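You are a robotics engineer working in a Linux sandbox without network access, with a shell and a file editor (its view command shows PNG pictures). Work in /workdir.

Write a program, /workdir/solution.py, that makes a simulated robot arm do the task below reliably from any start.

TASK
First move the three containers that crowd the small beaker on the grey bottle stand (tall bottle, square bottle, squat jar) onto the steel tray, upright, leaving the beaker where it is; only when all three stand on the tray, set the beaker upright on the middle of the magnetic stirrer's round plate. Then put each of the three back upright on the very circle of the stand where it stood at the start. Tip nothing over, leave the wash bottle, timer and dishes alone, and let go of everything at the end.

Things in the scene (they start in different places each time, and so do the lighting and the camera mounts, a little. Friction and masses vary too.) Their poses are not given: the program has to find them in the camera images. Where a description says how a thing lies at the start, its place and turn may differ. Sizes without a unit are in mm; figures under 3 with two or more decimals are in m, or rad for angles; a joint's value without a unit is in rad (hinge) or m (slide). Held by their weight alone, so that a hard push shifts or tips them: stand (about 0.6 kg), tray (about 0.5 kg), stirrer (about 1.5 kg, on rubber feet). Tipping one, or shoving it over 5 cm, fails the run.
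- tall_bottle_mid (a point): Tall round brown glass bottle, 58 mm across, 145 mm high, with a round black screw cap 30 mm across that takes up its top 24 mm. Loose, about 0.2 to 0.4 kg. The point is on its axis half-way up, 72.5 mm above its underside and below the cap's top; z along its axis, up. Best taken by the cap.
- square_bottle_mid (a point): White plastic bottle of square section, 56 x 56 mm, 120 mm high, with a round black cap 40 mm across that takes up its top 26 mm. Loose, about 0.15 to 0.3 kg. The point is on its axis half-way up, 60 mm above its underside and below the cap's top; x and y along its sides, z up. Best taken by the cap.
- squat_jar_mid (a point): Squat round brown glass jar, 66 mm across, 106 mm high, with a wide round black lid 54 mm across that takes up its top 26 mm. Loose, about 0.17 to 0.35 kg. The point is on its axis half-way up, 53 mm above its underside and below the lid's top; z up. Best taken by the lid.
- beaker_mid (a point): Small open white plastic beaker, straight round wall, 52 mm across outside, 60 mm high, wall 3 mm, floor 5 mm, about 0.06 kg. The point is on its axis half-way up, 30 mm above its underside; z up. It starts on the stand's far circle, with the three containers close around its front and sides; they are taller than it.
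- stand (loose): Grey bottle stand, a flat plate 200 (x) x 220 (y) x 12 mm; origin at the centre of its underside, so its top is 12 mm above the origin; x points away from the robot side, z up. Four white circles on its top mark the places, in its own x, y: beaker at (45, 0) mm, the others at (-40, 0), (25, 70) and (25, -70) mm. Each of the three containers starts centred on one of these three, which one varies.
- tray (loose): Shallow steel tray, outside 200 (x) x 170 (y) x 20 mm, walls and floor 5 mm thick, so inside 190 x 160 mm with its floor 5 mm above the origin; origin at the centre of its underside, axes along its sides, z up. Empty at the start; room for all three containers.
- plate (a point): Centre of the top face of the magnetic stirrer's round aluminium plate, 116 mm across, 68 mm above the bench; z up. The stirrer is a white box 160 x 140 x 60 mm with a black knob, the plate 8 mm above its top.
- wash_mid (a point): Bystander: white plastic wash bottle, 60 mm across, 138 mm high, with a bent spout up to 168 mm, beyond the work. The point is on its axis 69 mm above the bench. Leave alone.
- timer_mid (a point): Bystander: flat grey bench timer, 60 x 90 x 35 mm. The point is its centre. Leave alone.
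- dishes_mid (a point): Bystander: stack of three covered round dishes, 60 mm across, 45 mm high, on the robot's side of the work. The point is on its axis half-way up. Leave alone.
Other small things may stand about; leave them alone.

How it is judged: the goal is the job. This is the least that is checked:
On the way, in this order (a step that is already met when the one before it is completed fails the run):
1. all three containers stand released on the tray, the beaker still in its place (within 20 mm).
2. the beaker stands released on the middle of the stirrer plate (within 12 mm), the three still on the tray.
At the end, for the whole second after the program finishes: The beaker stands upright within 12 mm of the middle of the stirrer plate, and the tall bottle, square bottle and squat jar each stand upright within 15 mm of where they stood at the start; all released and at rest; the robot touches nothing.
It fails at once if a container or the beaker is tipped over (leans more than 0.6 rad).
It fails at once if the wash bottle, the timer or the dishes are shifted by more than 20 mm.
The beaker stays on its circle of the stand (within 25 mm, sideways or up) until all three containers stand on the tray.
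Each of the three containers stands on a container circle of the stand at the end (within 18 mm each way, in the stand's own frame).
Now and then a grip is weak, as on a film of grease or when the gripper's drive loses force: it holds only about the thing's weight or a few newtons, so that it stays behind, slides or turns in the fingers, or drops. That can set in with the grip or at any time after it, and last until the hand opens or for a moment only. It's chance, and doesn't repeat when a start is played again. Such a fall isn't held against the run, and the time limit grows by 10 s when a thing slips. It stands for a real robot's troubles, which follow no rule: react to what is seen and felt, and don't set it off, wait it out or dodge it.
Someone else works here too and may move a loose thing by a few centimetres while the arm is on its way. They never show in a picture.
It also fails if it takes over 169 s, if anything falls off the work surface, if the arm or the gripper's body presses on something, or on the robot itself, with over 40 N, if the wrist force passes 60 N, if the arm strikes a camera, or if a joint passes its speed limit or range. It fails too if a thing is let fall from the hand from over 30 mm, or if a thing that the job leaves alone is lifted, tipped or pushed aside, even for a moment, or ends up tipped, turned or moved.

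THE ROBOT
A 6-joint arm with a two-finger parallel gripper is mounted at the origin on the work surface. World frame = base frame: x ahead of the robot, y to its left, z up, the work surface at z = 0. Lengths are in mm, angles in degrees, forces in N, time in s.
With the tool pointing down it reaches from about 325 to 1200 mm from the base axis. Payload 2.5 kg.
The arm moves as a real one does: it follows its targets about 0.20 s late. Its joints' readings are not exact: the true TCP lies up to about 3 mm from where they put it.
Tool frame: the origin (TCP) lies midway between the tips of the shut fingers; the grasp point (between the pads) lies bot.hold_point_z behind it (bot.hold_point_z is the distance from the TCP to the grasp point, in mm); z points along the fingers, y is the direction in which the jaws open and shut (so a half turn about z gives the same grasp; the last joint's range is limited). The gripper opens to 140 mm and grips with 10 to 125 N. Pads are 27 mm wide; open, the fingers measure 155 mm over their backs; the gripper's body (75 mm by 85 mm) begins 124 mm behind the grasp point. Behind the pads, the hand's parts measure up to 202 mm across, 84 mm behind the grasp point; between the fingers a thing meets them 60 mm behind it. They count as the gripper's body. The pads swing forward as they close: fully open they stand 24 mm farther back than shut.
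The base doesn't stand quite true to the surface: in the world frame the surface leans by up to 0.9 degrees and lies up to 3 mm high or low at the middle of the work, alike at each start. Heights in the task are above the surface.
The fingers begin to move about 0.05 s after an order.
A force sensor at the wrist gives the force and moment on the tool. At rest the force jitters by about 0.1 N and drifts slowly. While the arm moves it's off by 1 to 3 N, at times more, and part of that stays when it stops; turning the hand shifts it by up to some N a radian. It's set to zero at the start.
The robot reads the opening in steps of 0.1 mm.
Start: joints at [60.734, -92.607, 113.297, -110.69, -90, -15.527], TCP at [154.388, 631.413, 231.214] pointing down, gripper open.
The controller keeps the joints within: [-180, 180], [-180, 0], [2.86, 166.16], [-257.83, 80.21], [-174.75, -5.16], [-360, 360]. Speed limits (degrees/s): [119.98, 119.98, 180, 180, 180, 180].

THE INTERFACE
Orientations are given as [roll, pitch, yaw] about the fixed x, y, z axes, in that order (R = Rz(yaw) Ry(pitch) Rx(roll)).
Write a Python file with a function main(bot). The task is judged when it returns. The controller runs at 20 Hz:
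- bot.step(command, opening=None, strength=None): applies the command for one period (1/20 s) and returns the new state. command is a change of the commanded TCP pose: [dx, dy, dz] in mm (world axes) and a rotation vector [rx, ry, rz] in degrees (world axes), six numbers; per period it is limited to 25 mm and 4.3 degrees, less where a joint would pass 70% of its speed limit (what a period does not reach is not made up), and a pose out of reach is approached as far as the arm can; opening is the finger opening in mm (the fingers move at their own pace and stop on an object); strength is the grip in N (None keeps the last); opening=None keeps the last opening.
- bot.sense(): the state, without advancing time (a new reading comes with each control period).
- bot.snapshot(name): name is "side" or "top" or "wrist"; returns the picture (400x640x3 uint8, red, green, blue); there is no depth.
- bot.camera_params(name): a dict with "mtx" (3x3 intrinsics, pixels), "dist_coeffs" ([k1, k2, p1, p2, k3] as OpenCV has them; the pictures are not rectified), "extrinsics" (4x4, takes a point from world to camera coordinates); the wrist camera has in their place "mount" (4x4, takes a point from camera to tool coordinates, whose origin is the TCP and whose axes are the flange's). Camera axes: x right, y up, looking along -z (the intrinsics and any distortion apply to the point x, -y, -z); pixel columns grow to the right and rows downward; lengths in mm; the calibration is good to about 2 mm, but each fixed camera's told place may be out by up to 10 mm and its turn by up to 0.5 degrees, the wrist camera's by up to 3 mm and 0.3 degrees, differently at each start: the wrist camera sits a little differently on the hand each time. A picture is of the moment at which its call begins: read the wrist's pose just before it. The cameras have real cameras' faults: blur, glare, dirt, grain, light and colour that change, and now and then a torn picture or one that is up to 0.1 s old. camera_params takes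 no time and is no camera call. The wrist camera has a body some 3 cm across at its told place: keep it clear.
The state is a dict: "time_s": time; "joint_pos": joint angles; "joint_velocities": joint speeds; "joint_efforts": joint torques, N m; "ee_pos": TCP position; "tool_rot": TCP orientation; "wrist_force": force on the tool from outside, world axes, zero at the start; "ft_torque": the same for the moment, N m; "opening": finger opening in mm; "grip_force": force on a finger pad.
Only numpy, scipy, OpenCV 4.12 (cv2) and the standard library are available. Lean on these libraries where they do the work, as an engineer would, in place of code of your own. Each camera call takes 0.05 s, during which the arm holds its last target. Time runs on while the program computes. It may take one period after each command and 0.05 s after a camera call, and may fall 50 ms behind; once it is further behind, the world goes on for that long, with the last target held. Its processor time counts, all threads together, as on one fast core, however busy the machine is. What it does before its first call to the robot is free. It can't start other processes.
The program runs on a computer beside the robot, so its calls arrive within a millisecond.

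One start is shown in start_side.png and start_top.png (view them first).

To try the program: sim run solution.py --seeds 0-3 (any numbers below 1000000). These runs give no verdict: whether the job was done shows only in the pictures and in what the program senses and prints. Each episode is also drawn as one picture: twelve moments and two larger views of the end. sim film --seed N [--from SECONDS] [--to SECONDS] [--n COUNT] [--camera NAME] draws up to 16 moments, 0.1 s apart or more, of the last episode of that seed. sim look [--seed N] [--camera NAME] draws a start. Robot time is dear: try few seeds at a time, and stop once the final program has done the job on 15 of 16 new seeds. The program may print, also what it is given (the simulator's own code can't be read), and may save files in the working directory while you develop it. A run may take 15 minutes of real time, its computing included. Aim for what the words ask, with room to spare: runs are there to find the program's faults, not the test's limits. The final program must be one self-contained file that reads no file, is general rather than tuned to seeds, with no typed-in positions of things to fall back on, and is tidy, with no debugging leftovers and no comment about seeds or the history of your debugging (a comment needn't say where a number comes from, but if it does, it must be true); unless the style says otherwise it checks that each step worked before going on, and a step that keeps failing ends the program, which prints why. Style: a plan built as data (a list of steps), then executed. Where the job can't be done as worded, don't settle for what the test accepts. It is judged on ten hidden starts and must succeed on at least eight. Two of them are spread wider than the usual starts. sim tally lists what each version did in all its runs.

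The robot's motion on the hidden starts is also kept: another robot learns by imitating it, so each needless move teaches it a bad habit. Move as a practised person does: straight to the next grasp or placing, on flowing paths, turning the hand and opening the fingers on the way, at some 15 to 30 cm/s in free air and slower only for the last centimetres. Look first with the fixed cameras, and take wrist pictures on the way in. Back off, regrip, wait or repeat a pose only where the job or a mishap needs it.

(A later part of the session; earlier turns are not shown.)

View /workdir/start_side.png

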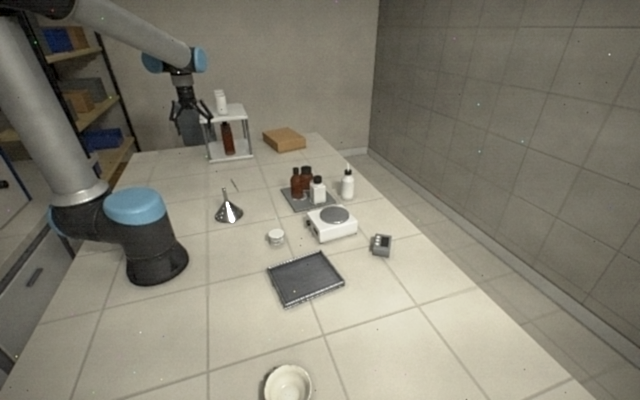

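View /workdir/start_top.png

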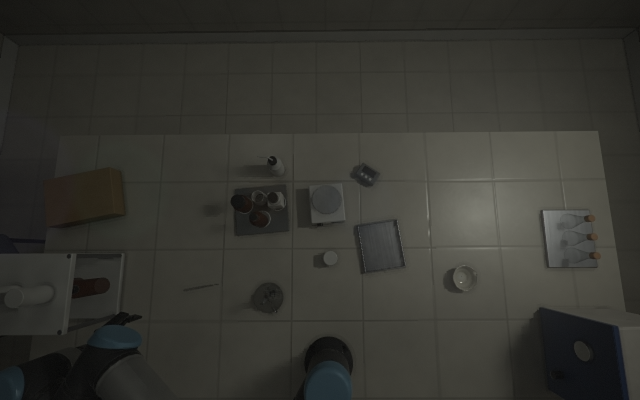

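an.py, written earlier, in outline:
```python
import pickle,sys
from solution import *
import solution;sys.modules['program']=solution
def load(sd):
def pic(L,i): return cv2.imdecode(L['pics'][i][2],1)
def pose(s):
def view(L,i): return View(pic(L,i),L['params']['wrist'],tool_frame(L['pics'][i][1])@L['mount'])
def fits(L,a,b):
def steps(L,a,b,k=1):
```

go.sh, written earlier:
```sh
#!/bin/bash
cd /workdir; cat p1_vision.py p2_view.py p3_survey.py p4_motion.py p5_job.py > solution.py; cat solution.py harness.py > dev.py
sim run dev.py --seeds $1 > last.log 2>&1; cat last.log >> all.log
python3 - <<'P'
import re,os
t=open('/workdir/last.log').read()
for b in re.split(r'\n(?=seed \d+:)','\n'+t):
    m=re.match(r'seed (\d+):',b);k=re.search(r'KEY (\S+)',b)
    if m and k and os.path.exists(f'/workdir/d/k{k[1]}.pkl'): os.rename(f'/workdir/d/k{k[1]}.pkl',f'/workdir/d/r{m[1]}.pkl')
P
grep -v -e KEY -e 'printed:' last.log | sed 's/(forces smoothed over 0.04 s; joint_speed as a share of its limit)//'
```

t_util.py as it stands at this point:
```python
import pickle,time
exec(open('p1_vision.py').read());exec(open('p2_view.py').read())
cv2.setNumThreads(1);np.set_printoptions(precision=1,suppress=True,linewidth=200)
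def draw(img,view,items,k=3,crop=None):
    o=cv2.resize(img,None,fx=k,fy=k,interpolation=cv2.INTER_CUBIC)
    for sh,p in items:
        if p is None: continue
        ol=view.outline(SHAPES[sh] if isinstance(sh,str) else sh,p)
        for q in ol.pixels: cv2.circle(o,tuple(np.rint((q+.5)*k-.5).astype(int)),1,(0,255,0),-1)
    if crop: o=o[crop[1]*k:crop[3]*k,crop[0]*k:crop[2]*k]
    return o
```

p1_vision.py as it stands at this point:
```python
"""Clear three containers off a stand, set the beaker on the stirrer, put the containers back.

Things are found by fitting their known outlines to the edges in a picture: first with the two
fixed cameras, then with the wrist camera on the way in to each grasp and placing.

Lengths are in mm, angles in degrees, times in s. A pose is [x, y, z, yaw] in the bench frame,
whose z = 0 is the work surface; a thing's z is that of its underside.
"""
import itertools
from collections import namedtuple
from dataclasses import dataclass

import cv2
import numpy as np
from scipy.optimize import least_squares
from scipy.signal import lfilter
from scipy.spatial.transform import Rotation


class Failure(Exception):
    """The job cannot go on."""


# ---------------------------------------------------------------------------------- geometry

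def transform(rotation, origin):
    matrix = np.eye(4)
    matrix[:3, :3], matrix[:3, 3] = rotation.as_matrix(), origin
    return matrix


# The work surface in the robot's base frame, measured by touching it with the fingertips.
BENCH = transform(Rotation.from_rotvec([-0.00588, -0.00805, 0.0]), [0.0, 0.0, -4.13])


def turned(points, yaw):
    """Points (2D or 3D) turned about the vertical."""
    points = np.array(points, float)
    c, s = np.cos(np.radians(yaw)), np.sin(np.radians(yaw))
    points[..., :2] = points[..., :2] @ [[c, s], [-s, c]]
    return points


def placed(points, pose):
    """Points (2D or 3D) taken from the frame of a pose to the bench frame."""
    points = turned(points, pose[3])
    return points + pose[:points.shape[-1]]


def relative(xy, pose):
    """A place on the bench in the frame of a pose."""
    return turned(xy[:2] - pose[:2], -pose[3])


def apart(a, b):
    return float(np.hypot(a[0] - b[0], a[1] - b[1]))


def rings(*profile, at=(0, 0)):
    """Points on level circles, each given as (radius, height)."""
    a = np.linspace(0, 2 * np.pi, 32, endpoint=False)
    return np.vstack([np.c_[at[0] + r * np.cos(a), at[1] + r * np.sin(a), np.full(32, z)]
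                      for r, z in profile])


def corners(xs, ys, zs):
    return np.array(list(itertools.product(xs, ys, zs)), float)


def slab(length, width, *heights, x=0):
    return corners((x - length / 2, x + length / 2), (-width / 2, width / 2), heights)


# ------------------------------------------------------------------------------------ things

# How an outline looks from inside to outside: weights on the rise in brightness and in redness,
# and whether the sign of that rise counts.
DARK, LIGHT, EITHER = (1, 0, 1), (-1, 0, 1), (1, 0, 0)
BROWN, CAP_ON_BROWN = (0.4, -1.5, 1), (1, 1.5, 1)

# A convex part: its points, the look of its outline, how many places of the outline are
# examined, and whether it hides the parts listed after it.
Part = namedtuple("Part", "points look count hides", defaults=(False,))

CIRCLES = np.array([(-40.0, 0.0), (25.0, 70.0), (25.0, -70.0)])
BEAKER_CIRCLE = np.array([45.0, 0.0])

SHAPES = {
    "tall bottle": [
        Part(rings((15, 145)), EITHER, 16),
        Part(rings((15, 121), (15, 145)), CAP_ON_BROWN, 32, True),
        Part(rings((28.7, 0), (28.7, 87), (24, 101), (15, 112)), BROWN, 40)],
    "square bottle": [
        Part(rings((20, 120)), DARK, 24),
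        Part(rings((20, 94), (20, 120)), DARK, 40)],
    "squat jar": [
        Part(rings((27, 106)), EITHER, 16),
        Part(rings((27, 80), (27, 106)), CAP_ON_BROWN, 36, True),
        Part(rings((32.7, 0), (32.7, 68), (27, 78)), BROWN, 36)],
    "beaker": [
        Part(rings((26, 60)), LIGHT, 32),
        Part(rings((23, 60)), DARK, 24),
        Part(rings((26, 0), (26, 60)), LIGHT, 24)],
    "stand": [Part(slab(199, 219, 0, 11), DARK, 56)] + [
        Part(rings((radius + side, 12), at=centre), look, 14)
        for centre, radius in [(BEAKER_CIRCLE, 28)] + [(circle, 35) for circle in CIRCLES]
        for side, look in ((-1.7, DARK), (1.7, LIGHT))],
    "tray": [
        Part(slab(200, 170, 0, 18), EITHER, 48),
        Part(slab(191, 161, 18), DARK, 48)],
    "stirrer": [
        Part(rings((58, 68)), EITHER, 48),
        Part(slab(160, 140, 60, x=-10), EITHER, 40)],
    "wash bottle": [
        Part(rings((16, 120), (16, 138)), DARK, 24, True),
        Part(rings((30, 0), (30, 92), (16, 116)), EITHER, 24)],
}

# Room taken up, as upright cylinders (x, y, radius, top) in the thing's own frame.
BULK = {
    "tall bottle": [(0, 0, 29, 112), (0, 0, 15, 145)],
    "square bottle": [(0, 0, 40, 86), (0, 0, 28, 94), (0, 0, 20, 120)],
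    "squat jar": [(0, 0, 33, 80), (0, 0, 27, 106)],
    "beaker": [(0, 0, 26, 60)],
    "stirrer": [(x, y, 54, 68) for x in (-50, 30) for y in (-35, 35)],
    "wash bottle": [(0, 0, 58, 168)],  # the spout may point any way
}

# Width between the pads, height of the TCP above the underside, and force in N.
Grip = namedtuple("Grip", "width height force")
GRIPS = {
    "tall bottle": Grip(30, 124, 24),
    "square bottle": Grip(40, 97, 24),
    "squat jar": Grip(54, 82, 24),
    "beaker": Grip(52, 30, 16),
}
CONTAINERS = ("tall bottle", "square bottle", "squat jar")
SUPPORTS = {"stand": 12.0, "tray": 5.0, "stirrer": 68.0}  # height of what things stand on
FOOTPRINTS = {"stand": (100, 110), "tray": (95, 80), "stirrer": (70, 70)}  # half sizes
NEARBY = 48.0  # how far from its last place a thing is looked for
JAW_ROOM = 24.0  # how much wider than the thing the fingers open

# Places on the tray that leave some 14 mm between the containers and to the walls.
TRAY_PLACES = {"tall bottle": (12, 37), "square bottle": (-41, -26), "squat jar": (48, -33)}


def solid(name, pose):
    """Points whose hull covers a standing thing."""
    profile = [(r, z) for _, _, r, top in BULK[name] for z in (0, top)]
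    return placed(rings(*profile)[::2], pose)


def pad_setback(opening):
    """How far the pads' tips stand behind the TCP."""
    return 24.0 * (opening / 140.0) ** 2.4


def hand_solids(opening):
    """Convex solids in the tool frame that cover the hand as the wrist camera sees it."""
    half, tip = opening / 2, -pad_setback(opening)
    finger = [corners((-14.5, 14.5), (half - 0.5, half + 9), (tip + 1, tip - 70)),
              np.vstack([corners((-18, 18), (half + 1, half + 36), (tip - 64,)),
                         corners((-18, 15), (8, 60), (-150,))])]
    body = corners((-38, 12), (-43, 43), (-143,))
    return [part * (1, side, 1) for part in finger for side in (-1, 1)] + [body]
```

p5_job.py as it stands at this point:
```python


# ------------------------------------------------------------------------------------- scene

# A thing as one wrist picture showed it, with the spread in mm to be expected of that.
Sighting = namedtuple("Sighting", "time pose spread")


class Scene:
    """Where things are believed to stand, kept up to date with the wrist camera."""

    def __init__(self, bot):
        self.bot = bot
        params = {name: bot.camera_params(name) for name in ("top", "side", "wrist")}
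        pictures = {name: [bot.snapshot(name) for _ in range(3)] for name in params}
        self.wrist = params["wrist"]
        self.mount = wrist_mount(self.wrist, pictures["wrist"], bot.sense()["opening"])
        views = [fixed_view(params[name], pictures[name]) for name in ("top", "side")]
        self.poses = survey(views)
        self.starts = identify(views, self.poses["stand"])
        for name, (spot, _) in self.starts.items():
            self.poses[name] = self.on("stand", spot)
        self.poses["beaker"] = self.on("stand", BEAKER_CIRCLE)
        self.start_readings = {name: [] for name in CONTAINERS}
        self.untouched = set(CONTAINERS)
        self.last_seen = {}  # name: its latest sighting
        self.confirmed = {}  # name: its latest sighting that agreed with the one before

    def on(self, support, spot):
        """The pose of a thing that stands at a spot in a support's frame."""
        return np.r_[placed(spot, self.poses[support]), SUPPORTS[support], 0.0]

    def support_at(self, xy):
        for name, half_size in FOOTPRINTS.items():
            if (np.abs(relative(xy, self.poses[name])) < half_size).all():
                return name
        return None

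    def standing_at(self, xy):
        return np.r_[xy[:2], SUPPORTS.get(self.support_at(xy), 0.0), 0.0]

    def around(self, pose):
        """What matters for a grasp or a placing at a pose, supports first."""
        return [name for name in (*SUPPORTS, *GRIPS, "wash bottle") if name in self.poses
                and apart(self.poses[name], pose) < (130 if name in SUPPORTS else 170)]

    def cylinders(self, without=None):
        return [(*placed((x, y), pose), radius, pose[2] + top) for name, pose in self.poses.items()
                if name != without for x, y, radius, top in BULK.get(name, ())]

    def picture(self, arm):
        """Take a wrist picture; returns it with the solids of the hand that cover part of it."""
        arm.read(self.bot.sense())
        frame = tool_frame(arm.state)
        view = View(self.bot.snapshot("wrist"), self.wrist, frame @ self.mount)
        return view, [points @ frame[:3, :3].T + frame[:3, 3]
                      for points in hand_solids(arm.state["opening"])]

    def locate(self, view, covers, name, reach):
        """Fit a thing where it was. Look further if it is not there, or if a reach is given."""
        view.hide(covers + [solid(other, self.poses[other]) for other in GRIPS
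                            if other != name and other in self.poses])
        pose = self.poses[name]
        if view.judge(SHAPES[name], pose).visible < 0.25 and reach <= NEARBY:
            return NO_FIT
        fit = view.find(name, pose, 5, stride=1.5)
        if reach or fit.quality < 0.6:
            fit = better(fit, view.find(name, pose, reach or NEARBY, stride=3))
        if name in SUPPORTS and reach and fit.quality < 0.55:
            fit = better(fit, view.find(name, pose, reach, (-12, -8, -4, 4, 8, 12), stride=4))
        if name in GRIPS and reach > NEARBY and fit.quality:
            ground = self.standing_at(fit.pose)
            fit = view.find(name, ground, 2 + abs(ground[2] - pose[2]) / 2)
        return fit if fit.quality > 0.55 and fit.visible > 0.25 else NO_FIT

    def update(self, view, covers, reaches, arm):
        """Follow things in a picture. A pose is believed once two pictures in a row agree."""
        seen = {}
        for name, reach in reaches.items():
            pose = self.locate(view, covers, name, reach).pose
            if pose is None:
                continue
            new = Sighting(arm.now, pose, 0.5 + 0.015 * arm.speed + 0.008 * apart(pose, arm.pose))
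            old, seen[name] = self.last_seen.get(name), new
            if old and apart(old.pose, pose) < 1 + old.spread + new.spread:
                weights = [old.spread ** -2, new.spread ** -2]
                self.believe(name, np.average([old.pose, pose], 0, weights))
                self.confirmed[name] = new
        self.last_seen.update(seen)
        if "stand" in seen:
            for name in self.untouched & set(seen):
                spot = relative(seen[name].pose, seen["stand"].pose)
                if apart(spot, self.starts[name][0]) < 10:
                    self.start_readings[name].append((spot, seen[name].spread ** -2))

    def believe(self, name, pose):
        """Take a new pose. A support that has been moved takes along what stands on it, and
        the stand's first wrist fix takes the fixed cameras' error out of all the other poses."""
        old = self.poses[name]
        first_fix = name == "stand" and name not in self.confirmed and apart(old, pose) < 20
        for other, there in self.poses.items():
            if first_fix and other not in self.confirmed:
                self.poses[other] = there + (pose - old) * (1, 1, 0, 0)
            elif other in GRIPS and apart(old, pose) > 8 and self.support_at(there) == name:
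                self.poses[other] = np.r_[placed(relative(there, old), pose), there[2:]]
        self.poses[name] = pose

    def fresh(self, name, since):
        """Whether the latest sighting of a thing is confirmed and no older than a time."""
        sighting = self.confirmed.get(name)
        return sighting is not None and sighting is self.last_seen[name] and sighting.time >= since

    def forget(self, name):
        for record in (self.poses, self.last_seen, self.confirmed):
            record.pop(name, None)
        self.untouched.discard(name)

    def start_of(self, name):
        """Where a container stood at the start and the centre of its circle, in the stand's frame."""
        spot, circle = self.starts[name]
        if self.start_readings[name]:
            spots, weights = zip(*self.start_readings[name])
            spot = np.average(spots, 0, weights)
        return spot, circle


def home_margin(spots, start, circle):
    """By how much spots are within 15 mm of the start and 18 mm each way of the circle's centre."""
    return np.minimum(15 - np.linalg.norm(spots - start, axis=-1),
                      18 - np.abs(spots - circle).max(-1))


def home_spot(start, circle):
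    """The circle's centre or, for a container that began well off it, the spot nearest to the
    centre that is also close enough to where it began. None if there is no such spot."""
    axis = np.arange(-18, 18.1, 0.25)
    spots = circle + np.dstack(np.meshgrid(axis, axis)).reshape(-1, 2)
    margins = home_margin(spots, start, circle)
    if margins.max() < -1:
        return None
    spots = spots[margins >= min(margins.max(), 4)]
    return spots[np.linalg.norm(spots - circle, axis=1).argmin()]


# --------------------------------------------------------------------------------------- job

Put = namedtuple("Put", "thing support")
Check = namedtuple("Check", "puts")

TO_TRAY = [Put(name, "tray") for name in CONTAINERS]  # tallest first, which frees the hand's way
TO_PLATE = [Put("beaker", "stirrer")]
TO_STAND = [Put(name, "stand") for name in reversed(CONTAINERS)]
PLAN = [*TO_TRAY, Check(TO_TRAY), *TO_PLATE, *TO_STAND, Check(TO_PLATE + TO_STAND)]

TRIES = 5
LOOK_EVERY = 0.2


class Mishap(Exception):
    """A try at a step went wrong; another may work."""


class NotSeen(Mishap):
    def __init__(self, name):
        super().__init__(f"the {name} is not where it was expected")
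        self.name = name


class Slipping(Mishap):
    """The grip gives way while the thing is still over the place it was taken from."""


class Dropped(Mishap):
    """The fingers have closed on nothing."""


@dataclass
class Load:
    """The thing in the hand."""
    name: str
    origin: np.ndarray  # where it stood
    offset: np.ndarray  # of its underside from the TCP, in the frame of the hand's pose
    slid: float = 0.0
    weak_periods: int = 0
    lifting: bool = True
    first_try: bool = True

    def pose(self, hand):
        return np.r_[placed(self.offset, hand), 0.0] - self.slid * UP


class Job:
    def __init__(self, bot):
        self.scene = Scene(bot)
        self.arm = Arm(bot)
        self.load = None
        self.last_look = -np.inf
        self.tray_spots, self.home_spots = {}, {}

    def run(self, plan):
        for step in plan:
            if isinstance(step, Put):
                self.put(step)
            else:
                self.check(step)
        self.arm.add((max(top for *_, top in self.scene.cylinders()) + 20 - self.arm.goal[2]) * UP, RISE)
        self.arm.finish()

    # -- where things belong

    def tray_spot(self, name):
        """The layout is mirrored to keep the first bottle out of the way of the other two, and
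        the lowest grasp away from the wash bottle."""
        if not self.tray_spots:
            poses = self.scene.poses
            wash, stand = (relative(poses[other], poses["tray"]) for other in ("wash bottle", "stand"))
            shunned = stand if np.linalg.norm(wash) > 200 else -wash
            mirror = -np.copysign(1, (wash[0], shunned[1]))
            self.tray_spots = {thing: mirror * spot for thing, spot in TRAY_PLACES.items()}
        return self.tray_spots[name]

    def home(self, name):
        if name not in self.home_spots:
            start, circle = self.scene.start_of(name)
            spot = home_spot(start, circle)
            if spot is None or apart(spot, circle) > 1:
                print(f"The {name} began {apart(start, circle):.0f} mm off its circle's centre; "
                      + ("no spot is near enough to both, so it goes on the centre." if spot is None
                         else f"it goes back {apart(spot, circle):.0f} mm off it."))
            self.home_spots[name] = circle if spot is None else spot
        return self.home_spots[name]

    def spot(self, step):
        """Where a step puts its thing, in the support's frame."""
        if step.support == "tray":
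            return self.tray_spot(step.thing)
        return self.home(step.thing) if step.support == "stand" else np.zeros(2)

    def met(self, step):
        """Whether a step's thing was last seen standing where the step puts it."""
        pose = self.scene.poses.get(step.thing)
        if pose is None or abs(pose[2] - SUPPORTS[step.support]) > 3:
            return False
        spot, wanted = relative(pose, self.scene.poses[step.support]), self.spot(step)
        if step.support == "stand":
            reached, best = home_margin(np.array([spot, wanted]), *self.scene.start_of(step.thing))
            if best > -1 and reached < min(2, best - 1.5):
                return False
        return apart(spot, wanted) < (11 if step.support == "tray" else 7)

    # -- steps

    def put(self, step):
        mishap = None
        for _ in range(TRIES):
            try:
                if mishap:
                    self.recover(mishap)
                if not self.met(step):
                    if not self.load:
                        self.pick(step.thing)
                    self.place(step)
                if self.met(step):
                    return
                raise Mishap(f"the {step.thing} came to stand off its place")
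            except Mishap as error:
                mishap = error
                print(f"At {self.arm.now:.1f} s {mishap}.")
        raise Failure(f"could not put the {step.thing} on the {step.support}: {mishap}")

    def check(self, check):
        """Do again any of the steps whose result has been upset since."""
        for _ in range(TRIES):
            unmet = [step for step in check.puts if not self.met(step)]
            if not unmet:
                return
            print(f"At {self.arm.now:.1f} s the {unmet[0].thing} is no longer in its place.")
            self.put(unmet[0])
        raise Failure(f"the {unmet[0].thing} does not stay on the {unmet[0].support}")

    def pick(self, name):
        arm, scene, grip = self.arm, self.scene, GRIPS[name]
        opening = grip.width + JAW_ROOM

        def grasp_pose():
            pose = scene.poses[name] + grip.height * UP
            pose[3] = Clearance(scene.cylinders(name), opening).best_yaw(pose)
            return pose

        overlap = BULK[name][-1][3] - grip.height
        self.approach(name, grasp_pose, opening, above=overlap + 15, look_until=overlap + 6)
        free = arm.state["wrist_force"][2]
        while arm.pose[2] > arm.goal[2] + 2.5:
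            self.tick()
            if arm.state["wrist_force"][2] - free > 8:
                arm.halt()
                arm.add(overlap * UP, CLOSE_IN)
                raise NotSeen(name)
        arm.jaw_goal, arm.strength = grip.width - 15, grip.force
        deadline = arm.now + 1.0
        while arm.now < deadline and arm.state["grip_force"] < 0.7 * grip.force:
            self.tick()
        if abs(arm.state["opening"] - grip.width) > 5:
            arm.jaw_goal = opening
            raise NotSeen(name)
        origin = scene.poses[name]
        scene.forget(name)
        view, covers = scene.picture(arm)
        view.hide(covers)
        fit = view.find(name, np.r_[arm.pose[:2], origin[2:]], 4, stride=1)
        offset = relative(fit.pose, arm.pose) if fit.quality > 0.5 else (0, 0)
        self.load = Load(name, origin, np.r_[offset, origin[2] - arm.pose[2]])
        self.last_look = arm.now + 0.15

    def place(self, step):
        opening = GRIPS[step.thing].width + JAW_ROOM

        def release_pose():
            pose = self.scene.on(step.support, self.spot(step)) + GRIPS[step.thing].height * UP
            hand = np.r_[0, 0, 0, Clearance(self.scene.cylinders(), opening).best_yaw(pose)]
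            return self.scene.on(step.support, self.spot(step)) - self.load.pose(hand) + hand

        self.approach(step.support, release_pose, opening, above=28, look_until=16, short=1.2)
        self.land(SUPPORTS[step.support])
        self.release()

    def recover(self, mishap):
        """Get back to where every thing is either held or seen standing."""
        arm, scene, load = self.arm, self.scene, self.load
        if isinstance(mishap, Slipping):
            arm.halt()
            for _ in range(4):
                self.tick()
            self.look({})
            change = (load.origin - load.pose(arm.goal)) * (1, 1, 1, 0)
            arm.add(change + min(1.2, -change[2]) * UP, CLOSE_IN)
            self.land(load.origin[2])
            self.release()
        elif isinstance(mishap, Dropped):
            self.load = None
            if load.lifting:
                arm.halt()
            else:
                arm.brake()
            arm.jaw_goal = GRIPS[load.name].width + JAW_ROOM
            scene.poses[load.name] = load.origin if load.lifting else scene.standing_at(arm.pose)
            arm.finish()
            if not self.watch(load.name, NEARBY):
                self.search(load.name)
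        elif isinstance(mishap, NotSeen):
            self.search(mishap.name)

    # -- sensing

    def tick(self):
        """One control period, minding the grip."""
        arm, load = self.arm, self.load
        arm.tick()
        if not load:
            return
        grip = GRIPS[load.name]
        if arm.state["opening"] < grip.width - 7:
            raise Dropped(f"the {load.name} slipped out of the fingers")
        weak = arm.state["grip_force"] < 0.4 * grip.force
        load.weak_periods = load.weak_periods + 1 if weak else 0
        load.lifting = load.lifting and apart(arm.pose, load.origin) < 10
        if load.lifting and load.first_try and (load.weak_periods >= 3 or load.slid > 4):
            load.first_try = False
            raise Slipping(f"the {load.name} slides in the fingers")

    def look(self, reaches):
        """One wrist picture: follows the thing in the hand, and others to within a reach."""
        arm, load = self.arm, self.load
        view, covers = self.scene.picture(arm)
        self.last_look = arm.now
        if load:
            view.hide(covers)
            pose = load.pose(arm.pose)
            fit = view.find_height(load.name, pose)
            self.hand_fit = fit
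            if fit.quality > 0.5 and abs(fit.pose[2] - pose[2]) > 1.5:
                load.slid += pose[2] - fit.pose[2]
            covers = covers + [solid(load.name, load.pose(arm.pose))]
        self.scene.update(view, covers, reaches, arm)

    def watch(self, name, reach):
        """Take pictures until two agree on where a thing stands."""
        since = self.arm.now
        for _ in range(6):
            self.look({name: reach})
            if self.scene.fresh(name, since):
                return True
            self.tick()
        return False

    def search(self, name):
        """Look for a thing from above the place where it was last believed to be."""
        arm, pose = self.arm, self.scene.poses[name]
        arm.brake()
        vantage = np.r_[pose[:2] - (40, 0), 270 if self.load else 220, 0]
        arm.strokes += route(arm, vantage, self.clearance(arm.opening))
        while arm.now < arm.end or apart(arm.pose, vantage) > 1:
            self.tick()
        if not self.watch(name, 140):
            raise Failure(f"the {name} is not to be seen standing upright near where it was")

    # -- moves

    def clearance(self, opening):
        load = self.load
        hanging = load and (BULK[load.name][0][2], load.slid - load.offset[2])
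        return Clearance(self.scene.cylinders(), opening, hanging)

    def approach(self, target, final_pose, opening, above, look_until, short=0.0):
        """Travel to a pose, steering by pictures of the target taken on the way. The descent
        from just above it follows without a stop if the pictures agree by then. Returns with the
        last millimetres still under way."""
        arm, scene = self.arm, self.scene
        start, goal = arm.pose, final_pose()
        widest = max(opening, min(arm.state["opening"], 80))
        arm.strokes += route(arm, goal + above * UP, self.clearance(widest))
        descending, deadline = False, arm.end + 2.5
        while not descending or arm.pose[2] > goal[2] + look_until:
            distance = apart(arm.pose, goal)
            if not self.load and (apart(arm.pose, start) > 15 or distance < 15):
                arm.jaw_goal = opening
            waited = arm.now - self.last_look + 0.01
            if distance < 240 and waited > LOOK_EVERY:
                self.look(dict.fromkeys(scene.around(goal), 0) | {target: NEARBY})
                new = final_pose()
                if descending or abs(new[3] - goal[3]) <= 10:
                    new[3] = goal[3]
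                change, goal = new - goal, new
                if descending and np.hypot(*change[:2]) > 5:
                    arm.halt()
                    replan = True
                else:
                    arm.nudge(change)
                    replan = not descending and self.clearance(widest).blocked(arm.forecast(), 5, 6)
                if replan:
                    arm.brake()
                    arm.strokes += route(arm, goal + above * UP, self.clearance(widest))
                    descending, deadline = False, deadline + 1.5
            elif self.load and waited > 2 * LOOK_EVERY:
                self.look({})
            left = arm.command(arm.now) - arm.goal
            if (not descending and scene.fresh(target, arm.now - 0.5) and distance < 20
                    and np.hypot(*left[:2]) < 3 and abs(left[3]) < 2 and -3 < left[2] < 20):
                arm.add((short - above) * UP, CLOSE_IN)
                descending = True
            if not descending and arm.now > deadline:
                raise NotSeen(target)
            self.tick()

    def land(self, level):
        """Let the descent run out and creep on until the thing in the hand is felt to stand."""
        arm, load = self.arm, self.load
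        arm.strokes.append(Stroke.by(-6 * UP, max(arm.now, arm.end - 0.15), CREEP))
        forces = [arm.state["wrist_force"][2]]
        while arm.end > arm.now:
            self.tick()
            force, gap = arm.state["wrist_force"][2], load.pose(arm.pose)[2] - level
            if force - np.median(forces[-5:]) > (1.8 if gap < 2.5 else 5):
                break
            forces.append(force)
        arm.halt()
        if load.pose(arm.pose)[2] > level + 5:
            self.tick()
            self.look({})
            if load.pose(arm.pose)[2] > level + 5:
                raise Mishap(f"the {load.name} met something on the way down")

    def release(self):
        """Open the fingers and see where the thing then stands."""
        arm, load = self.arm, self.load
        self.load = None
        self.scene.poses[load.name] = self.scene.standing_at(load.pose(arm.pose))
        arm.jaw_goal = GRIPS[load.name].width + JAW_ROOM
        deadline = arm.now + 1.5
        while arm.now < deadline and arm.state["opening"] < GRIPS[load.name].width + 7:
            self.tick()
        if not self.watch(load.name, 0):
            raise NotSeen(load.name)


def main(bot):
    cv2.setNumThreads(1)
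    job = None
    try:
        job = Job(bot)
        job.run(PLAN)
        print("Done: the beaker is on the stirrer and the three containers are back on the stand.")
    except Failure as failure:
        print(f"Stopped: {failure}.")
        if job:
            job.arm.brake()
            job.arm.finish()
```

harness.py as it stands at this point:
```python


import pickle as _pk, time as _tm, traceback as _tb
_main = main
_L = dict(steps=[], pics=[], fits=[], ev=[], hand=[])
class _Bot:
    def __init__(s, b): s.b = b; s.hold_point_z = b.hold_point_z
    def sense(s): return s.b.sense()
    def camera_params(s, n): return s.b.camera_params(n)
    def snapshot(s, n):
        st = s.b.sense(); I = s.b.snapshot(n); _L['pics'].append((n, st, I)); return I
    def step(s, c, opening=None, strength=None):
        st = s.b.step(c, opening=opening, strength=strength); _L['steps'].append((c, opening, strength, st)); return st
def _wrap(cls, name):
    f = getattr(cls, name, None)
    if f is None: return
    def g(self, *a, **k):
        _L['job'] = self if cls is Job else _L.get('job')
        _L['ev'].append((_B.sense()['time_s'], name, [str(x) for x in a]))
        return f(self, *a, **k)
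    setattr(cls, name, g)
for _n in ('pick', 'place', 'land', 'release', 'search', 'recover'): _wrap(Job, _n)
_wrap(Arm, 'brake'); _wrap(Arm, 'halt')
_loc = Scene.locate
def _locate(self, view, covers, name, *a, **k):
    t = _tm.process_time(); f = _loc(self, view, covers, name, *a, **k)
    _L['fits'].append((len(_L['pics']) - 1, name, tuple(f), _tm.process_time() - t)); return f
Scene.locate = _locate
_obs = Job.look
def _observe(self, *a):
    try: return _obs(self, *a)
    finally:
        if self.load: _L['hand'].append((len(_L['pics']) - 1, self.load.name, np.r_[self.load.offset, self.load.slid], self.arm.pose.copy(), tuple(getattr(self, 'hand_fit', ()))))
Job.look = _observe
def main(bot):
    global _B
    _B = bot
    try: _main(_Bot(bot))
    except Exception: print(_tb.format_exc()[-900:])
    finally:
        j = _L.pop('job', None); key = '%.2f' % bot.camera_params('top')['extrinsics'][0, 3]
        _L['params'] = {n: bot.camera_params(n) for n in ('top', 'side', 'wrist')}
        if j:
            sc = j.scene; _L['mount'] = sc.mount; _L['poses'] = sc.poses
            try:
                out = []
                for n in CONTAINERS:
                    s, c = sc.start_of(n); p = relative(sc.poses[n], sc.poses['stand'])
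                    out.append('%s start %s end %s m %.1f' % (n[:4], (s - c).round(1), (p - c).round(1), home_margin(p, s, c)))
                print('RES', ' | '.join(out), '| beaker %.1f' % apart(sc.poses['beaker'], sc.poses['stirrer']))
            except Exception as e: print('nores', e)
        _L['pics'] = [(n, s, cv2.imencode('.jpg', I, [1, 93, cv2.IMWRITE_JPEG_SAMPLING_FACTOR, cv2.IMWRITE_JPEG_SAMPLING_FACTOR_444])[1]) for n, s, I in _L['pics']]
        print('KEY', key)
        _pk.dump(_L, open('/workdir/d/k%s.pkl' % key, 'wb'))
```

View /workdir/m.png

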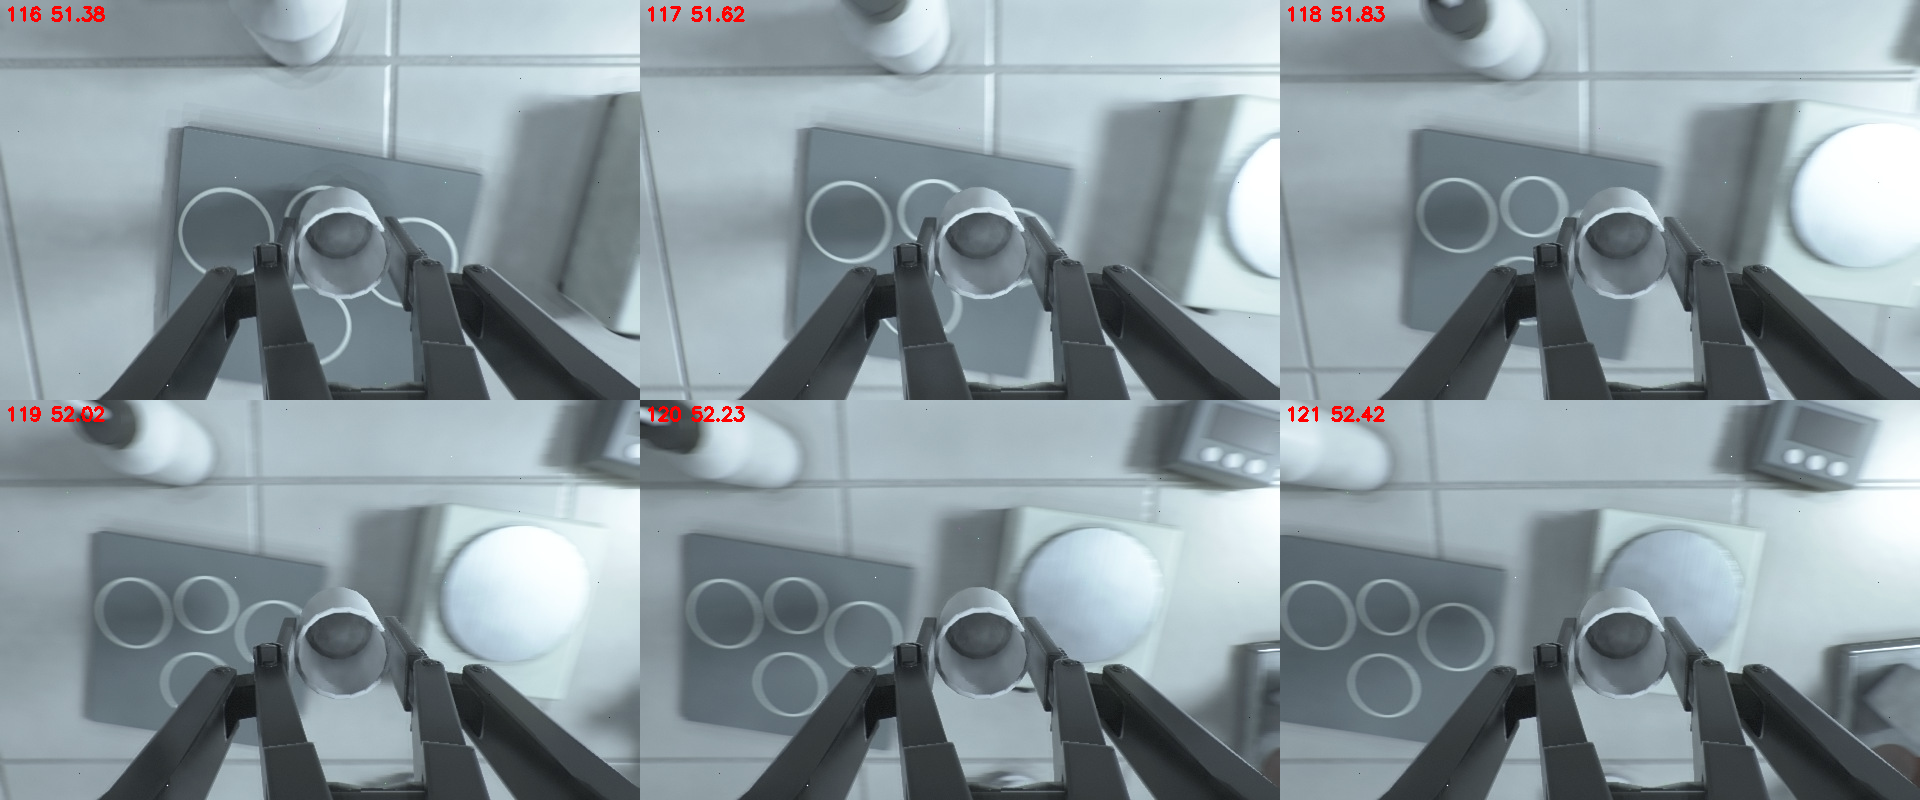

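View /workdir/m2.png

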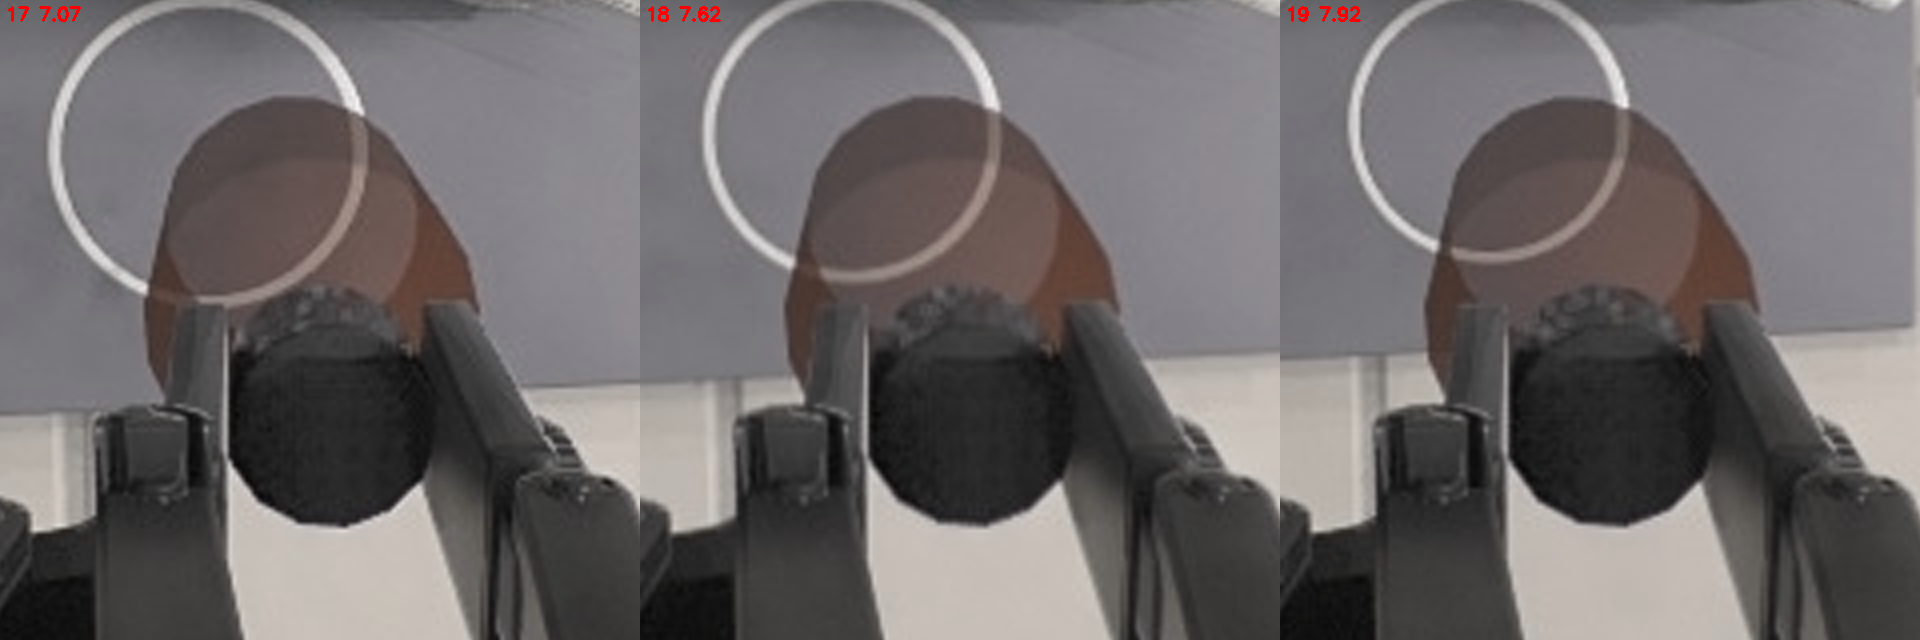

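```bash
cd /workdir; python3 - <<'E'
from an import *
from scipy.optimize import minimize
Ls={s:load(s) for s in (3,7)}
def cov(L,i):
    s=L['pics'][i][1];f=tool_frame(s);return [p@f[:3,:3].T+f[:3,3] for p in hand_solids(s['opening'])]
L=Ls[7]
for w in (1,2,3.5):
  for nm,sh in dict(both=[Part(rings((57.5,68)),(w,0,0),48),Part(slab(160,140,59,x=-10),(w,0,0),40)],hull=[Part(rings((57.5,68)),(w,0,0),56),Part(slab(159,139,59,x=-10),(w,0,0),32)],ring=[Part(rings((57.5,68)),(w,0,0),48)]).items():
    SHAPES['stirrer']=sh;o=[]
    for i in (118,119,120,121,122,123,126,137):
        v=view(L,i);p=pose(L['pics'][i][1]);v.hide(cov(L,i)+[solid('beaker',p-30*UP)])
        f=v.find('stirrer',np.array([610,-70,0,-8.]),48,stride=3);o.append('(%.0f %.0f q%.2f v%.2f)'%(*(f.pose[:2]-(623,-87)),f.quality,f.visible))
    print(w,nm,*o)
# per-part residuals
for name in GRIPS:
  R={}
  for L in Ls.values():
    for i,n,f,t in L['fits']:
        s=L['pics'][i][1]
        if n!=name or f[0] is None or np.abs(s['joint_velocities']).max()>8:continue
        v=view(L,i);v.hide(cov(L,i));ol=v.outline(SHAPES[n],f[0]);off=np.arange(-3,3.1,.25)
        st,cl=v.edges(ol,ol.pixels[:,None]+ol.normals[:,None]*off[:,None]);k=st.argmax(1);ok=cl[np.arange(len(k)),k]>.6
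        d=np.linalg.norm(ol.points-v.eye,axis=1)/390
        for p,g,lk in zip(ol.points[ok]-f[0][:3],(off[k]*d)[ok],ol.looks[ok]):R.setdefault((tuple(lk.tolist()),int(round(p[2]/15)*15)),[]).append(g)
  print(name,{k:(len(x),round(float(np.median(x)),2)) for k,x in sorted(R.items()) if len(x)>15})
E
```

```text
1 both (3 2 q0.45 v0.61) (2 -0 q0.29 v0.78) (1 -1 q0.32 v0.64) (1 -0 q0.33 v0.61) (0 -1 q0.40 v0.65) (2 -1 q0.47 v0.66) (1 -1 q0.49 v0.64) (-1 -1 q0.56 v0.82)
1 hull (3 3 q0.46 v0.65) (2 0 q0.32 v0.81) (1 -1 q0.34 v0.62) (1 -0 q0.37 v0.58) (2 -1 q0.48 v0.64) (1 -1 q0.53 v0.65) (2 -1 q0.58 v0.65) (-0 -1 q0.60 v0.82)
1 ring (3 3 q0.53 v0.73) (2 1 q0.41 v0.88) (1 -0 q0.44 v0.67) (1 -0 q0.39 v0.60) (5 -2 q0.46 v0.62) (3 3 q0.57 v0.62) (1 -1 q0.65 v0.60) (0 -1 q0.61 v0.88)
2 both (3 0 q0.61 v0.61) (2 -1 q0.44 v0.81) (1 -2 q0.47 v0.64) (1 -1 q0.52 v0.60) (0 -1 q0.59 v0.65) (2 -1 q0.63 v0.66) (1 -1 q0.64 v0.64) (-1 -1 q0.74 v0.82)
2 hull (3 2 q0.62 v0.65) (2 -0 q0.48 v0.81) (1 -2 q0.49 v0.64) (0 -1 q0.55 v0.58) (1 -1 q0.65 v0.64) (1 -1 q0.69 v0.65) (2 -1 q0.73 v0.65) (-1 -1 q0.74 v0.82)
2 ring (3 3 q0.71 v0.73) (2 -0 q0.56 v0.85) (1 -2 q0.59 v0.67) (1 -1 q0.58 v0.58) (5 -3 q0.70 v0.62) (5 2 q0.78 v0.62) (6 2 q0.77 v0.62) (0 -2 q0.75 v0.88)
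3.5 both (3 0 q0.73 v0.61) (2 -1 q0.57 v0.81) (1 -2 q0.61 v0.64) (1 -1 q0.67 v0.59) (0 -1 q0.70 v0.66) (2 -1 q0.73 v0.66) (1 -1 q0.73 v0.64) (-1 -1 q0.80 v0.82)
3.5 hull (3 2 q0.72 v0.65) (3 -1 q0.58 v0.82) (1 -2 q0.63 v0.64) (1 -2 q0.68 v0.58) (2 -2 q0.75 v0.64) (1 -1 q0.77 v0.65) (2 -1 q0.80 v0.64) (-1 -1 q0.81 v0.82)
3.5 ring (3 1 q0.79 v0.73) (3 -1 q0.70 v0.88) (2 -2 q0.68 v0.67) (1 -1 q0.68 v0.58) (5 -3 q0.85 v0.65) (5 2 q0.85 v0.62) (6 2 q0.86 v0.62) (0 -1 q0.86 v0.85)
tall bottle {((0.4, -1.5, 1.0), 0): (280, -1.34), ((0.4, -1.5, 1.0), 30): (48, -0.42), ((0.4, -1.5, 1.0), 60): (46, -0.57), ((0.4, -1.5, 1.0), 75): (23, -0.71), ((0.4, -1.5, 1.0), 90): (197, -0.35), ((1.0, 0.0, 0.0), 150): (362, -0.95), ((1.0, 1.5, 1.0), 120): (236, -0.6), ((1.0, 1.5, 1.0), 135): (70, -0.84), ((1.0, 1.5, 1.0), 150): (376, -1.54)}
square bottle {((1, 0, 1), 90): (86, -1.09), ((1, 0, 1), 105): (20, -1.44), ((1, 0, 1), 120): (427, -0.46)}
squat jar {((0.4, -1.5, 1.0), 0): (118, -1.57), ((0.4, -1.5, 1.0), 75): (95, -0.36), ((1.0, 0.0, 0.0), 105): (165, -0.63), ((1.0, 1.5, 1.0), 75): (79, -1.04), ((1.0, 1.5, 1.0), 90): (17, -1.67), ((1.0, 1.5, 1.0), 105): (264, -0.6)}
beaker {((-1, 0, 1), 0): (45, -0.67), ((-1, 0, 1), 60): (467, -0.19), ((1, 0, 1), 60): (181, -0.37)}
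```

```bash
cd /workdir; python3 - <<'E'
s=open('p1_vision.py').read()
a=s.index('SHAPES = {');b=s.index('    "stand": [Part')
s=s[:a]+'''# Radii are as the pictures show them, a little under the nominal ones.
SHAPES = {
    "tall bottle": [
        Part(rings((14.2, 145)), EITHER, 16),
        Part(rings((14.3, 121), (14.2, 145)), CAP_ON_BROWN, 32, True),
        Part(rings((27.4, 0), (28.3, 6), (28.3, 87), (24, 101), (15, 112)), BROWN, 40)],
    "square bottle": [
        Part(rings((19.5, 120)), DARK, 24),
        Part(rings((19, 94), (19.5, 120)), DARK, 40)],
    "squat jar": [
        Part(rings((26.4, 106)), EITHER, 16),
        Part(rings((26, 80), (26.4, 106)), CAP_ON_BROWN, 36, True),
        Part(rings((31.2, 0), (32.3, 6), (32.3, 68), (27, 78)), BROWN, 36)],
    "beaker": [
        Part(rings((25.8, 60)), LIGHT, 32),
        Part(rings((22.7, 60)), DARK, 24),
        Part(rings((25.3, 0), (25.8, 60)), LIGHT, 24)],
'''+s[b:]
s=s.replace('''        Part(rings((58, 68)), EITHER, 48),
        Part(slab(160, 140, 60, x=-10), EITHER, 40)],''','''        Part(rings((57.5, 68)), FAINT, 56),
        Part(slab(159, 139, 59, x=-10), FAINT, 32)],''').replace("DARK, LIGHT, EITHER = (1, 0, 1), (-1, 0, 1), (1, 0, 0)","DARK, LIGHT, EITHER, FAINT = (1, 0, 1), (-1, 0, 1), (1, 0, 0), (2.7, 0, 0)")
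open('p1_vision.py','w').write(s)
s=open('p5_job.py').read()
s=s.replace('''        self.approach(name, grasp_pose, opening, above=overlap + 15, look_until=overlap + 6)
''','''        change = (grasp_pose() - arm.goal) * (1, 1, 1, 0)
        if scene.fresh(name, arm.now - 0.5) and np.hypot(*change[:2]) < 6 and change[2] > -60:
            arm.add(change, CLOSE_IN)  # a regrip: the fingers are there already
        else:
            self.approach(name, grasp_pose, opening, above=overlap + 15, look_until=overlap + 6)
''')
s=s.replace("while arm.pose[2] > arm.goal[2] + 2.5:","while np.abs(arm.pose - arm.goal).max() > 2.5:")
s=s.replace('''        self.load = Load(name, origin, np.r_[offset, origin[2] - arm.pose[2]])
        self.last_look = arm.now + 0.15
''','''        self.load = Load(name, origin, np.r_[offset, origin[2] - arm.pose[2]])
        self.load.misreading = self.load.seen_slide(view, arm.pose)
        self.last_look = arm.now + 0.05
''')
s=s.replace('''    slid: float = 0.0
''','''    slid: float = 0.0  # how far down the fingers
    misreading: float = 0.0  # the slide that the picture showed when there was none
''')
s=s.replace('''- self.slid * UP

''','''- self.slid * UP

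    def seen_slide(self, view, hand):
        """How far down the fingers a picture shows it, or as far as before if that is unclear."""
        pose = self.pose(hand)
        fit = view.find_height(self.name, pose)
        if fit.quality < 0.55:
            return self.slid
        return self.slid + pose[2] - fit.pose[2] - self.misreading

''')
a=s.index("            pose = load.pose(arm.pose)\n            fit = view.find_h");b=s.index("            covers = covers + [solid(load.name")
s=s[:a]+'''            slide = self.hand_fit = load.seen_slide(view, arm.pose)
            if abs(slide - load.slid) > 2:
                load.slid = max(slide, 0.0)
'''+s[b:]
s=s.replace('''        start, goal = arm.pose, final_pose()
''','''        start, goal = arm.pose, final_pose()
        searched = scene.fresh(target, arm.now - 0.5) and apart(start, goal) < 150
''').replace('''            if (not descending and scene.fresh(target, arm.now - 0.5) and distance < 20
''','''            sure = scene.fresh(target, 0 if searched else arm.now - 0.7)
            if (not descending and sure and distance < 20
''')
open('p5_job.py','w').write(s)
s=open('harness.py').read()
s=s.replace("tuple(getattr(self, 'hand_fit', ()))","(getattr(self, 'hand_fit', 0), self.load.misreading)")
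open('harness.py','w').write(s)
E
time ./go.sh 7,3,0,1
```

```text
seed 7: ran (69.5 s, 1.1 s of it while the program computed)
  peaks : {'wrist_N': 9.36, 'joint_speed': 0.28}
    At 38.0 s the beaker is not where it was expected.
    The square bottle began 23 mm off its circle's centre; it goes back 12 mm off it.
    The tall bottle began 30 mm off its circle's centre; it goes back 18 mm off it.
    Done: the beaker is on the stirrer and the three containers are back on the stand.
    RES tall start [-29.2   8.6] end [-15.9   9. ] m 1.7 | squa start [-6.4 21.8] end [-3.7 11.3] m 4.2 | squa start [1.4 0.2] end [-0.9 -1.8] m 11.9 | beaker 1.5
seed 3: ran (71.38 s, 0.98 s of it while the program computed)
  peaks : {'wrist_N': 9.13, 'joint_speed': 0.47}; upsets: ['tray was moved 25 mm at 9.6 s']
    At 40.0 s the beaker is not where it was expected.
    The tall bottle began 24 mm off its circle's centre; it goes back 13 mm off it.
    Done: the beaker is on the stirrer and the three containers are back on the stand.
    RES tall start [-14.9 -18.8] end [ -8.1 -10.6] m 4.4 | squa start [ 1.7 -0.5] end [-0.5  0.6] m 12.5 | squa start [ 1.4 -1.6] end [-0.5 -1. ] m 13.0 | beaker 0.1
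seed 0: ran (71.45 s, 1.4 s of it while the program computed)
  peaks : {'wrist_N': 8.86, 'joint_speed': 0.34}
    At 40.2 s the beaker is not where it was expected.
    Done: the beaker is on the stirrer and the three containers are back on the stand.
    RES tall start [-6.   7.5] end [-0.6  0.3] m 6.0 | squa start [0.9 0.7] end [-0.9  1.3] m 13.1 | squa start [1.1 0.2] end [-1.4 -0.4] m 12.5 | beaker 0.8
seed 1: ran (76.76 s, 1.11 s of it while the program computed)
  peaks : {'wrist_N': 7.93, 'joint_speed': 0.4}
    Done: the beaker is on the stirrer and the three containers are back on the stand.
    RES tall start [ 1.5 -1.1] end [-0.1 -0.7] m 13.4 | squa start [ 1.3 -0.7] end [ 0.4 -1.3] m 13.9 | squa start [ 1.1 -0.3] end [-1.   1.2] m 12.4 | beaker 0.5
seed 0 drawn, picture: /workdir/pics/film_57_0.png
seed 1 drawn, picture: /workdir/pics/film_57_1.png
seed 3 drawn, picture: /workdir/pics/film_57_3.png
seed 7 drawn, picture: /workdir/pics/film_57_7.png
4 run

real	2m11.442s
user	0m0.059s
sys	0m0.023s
```

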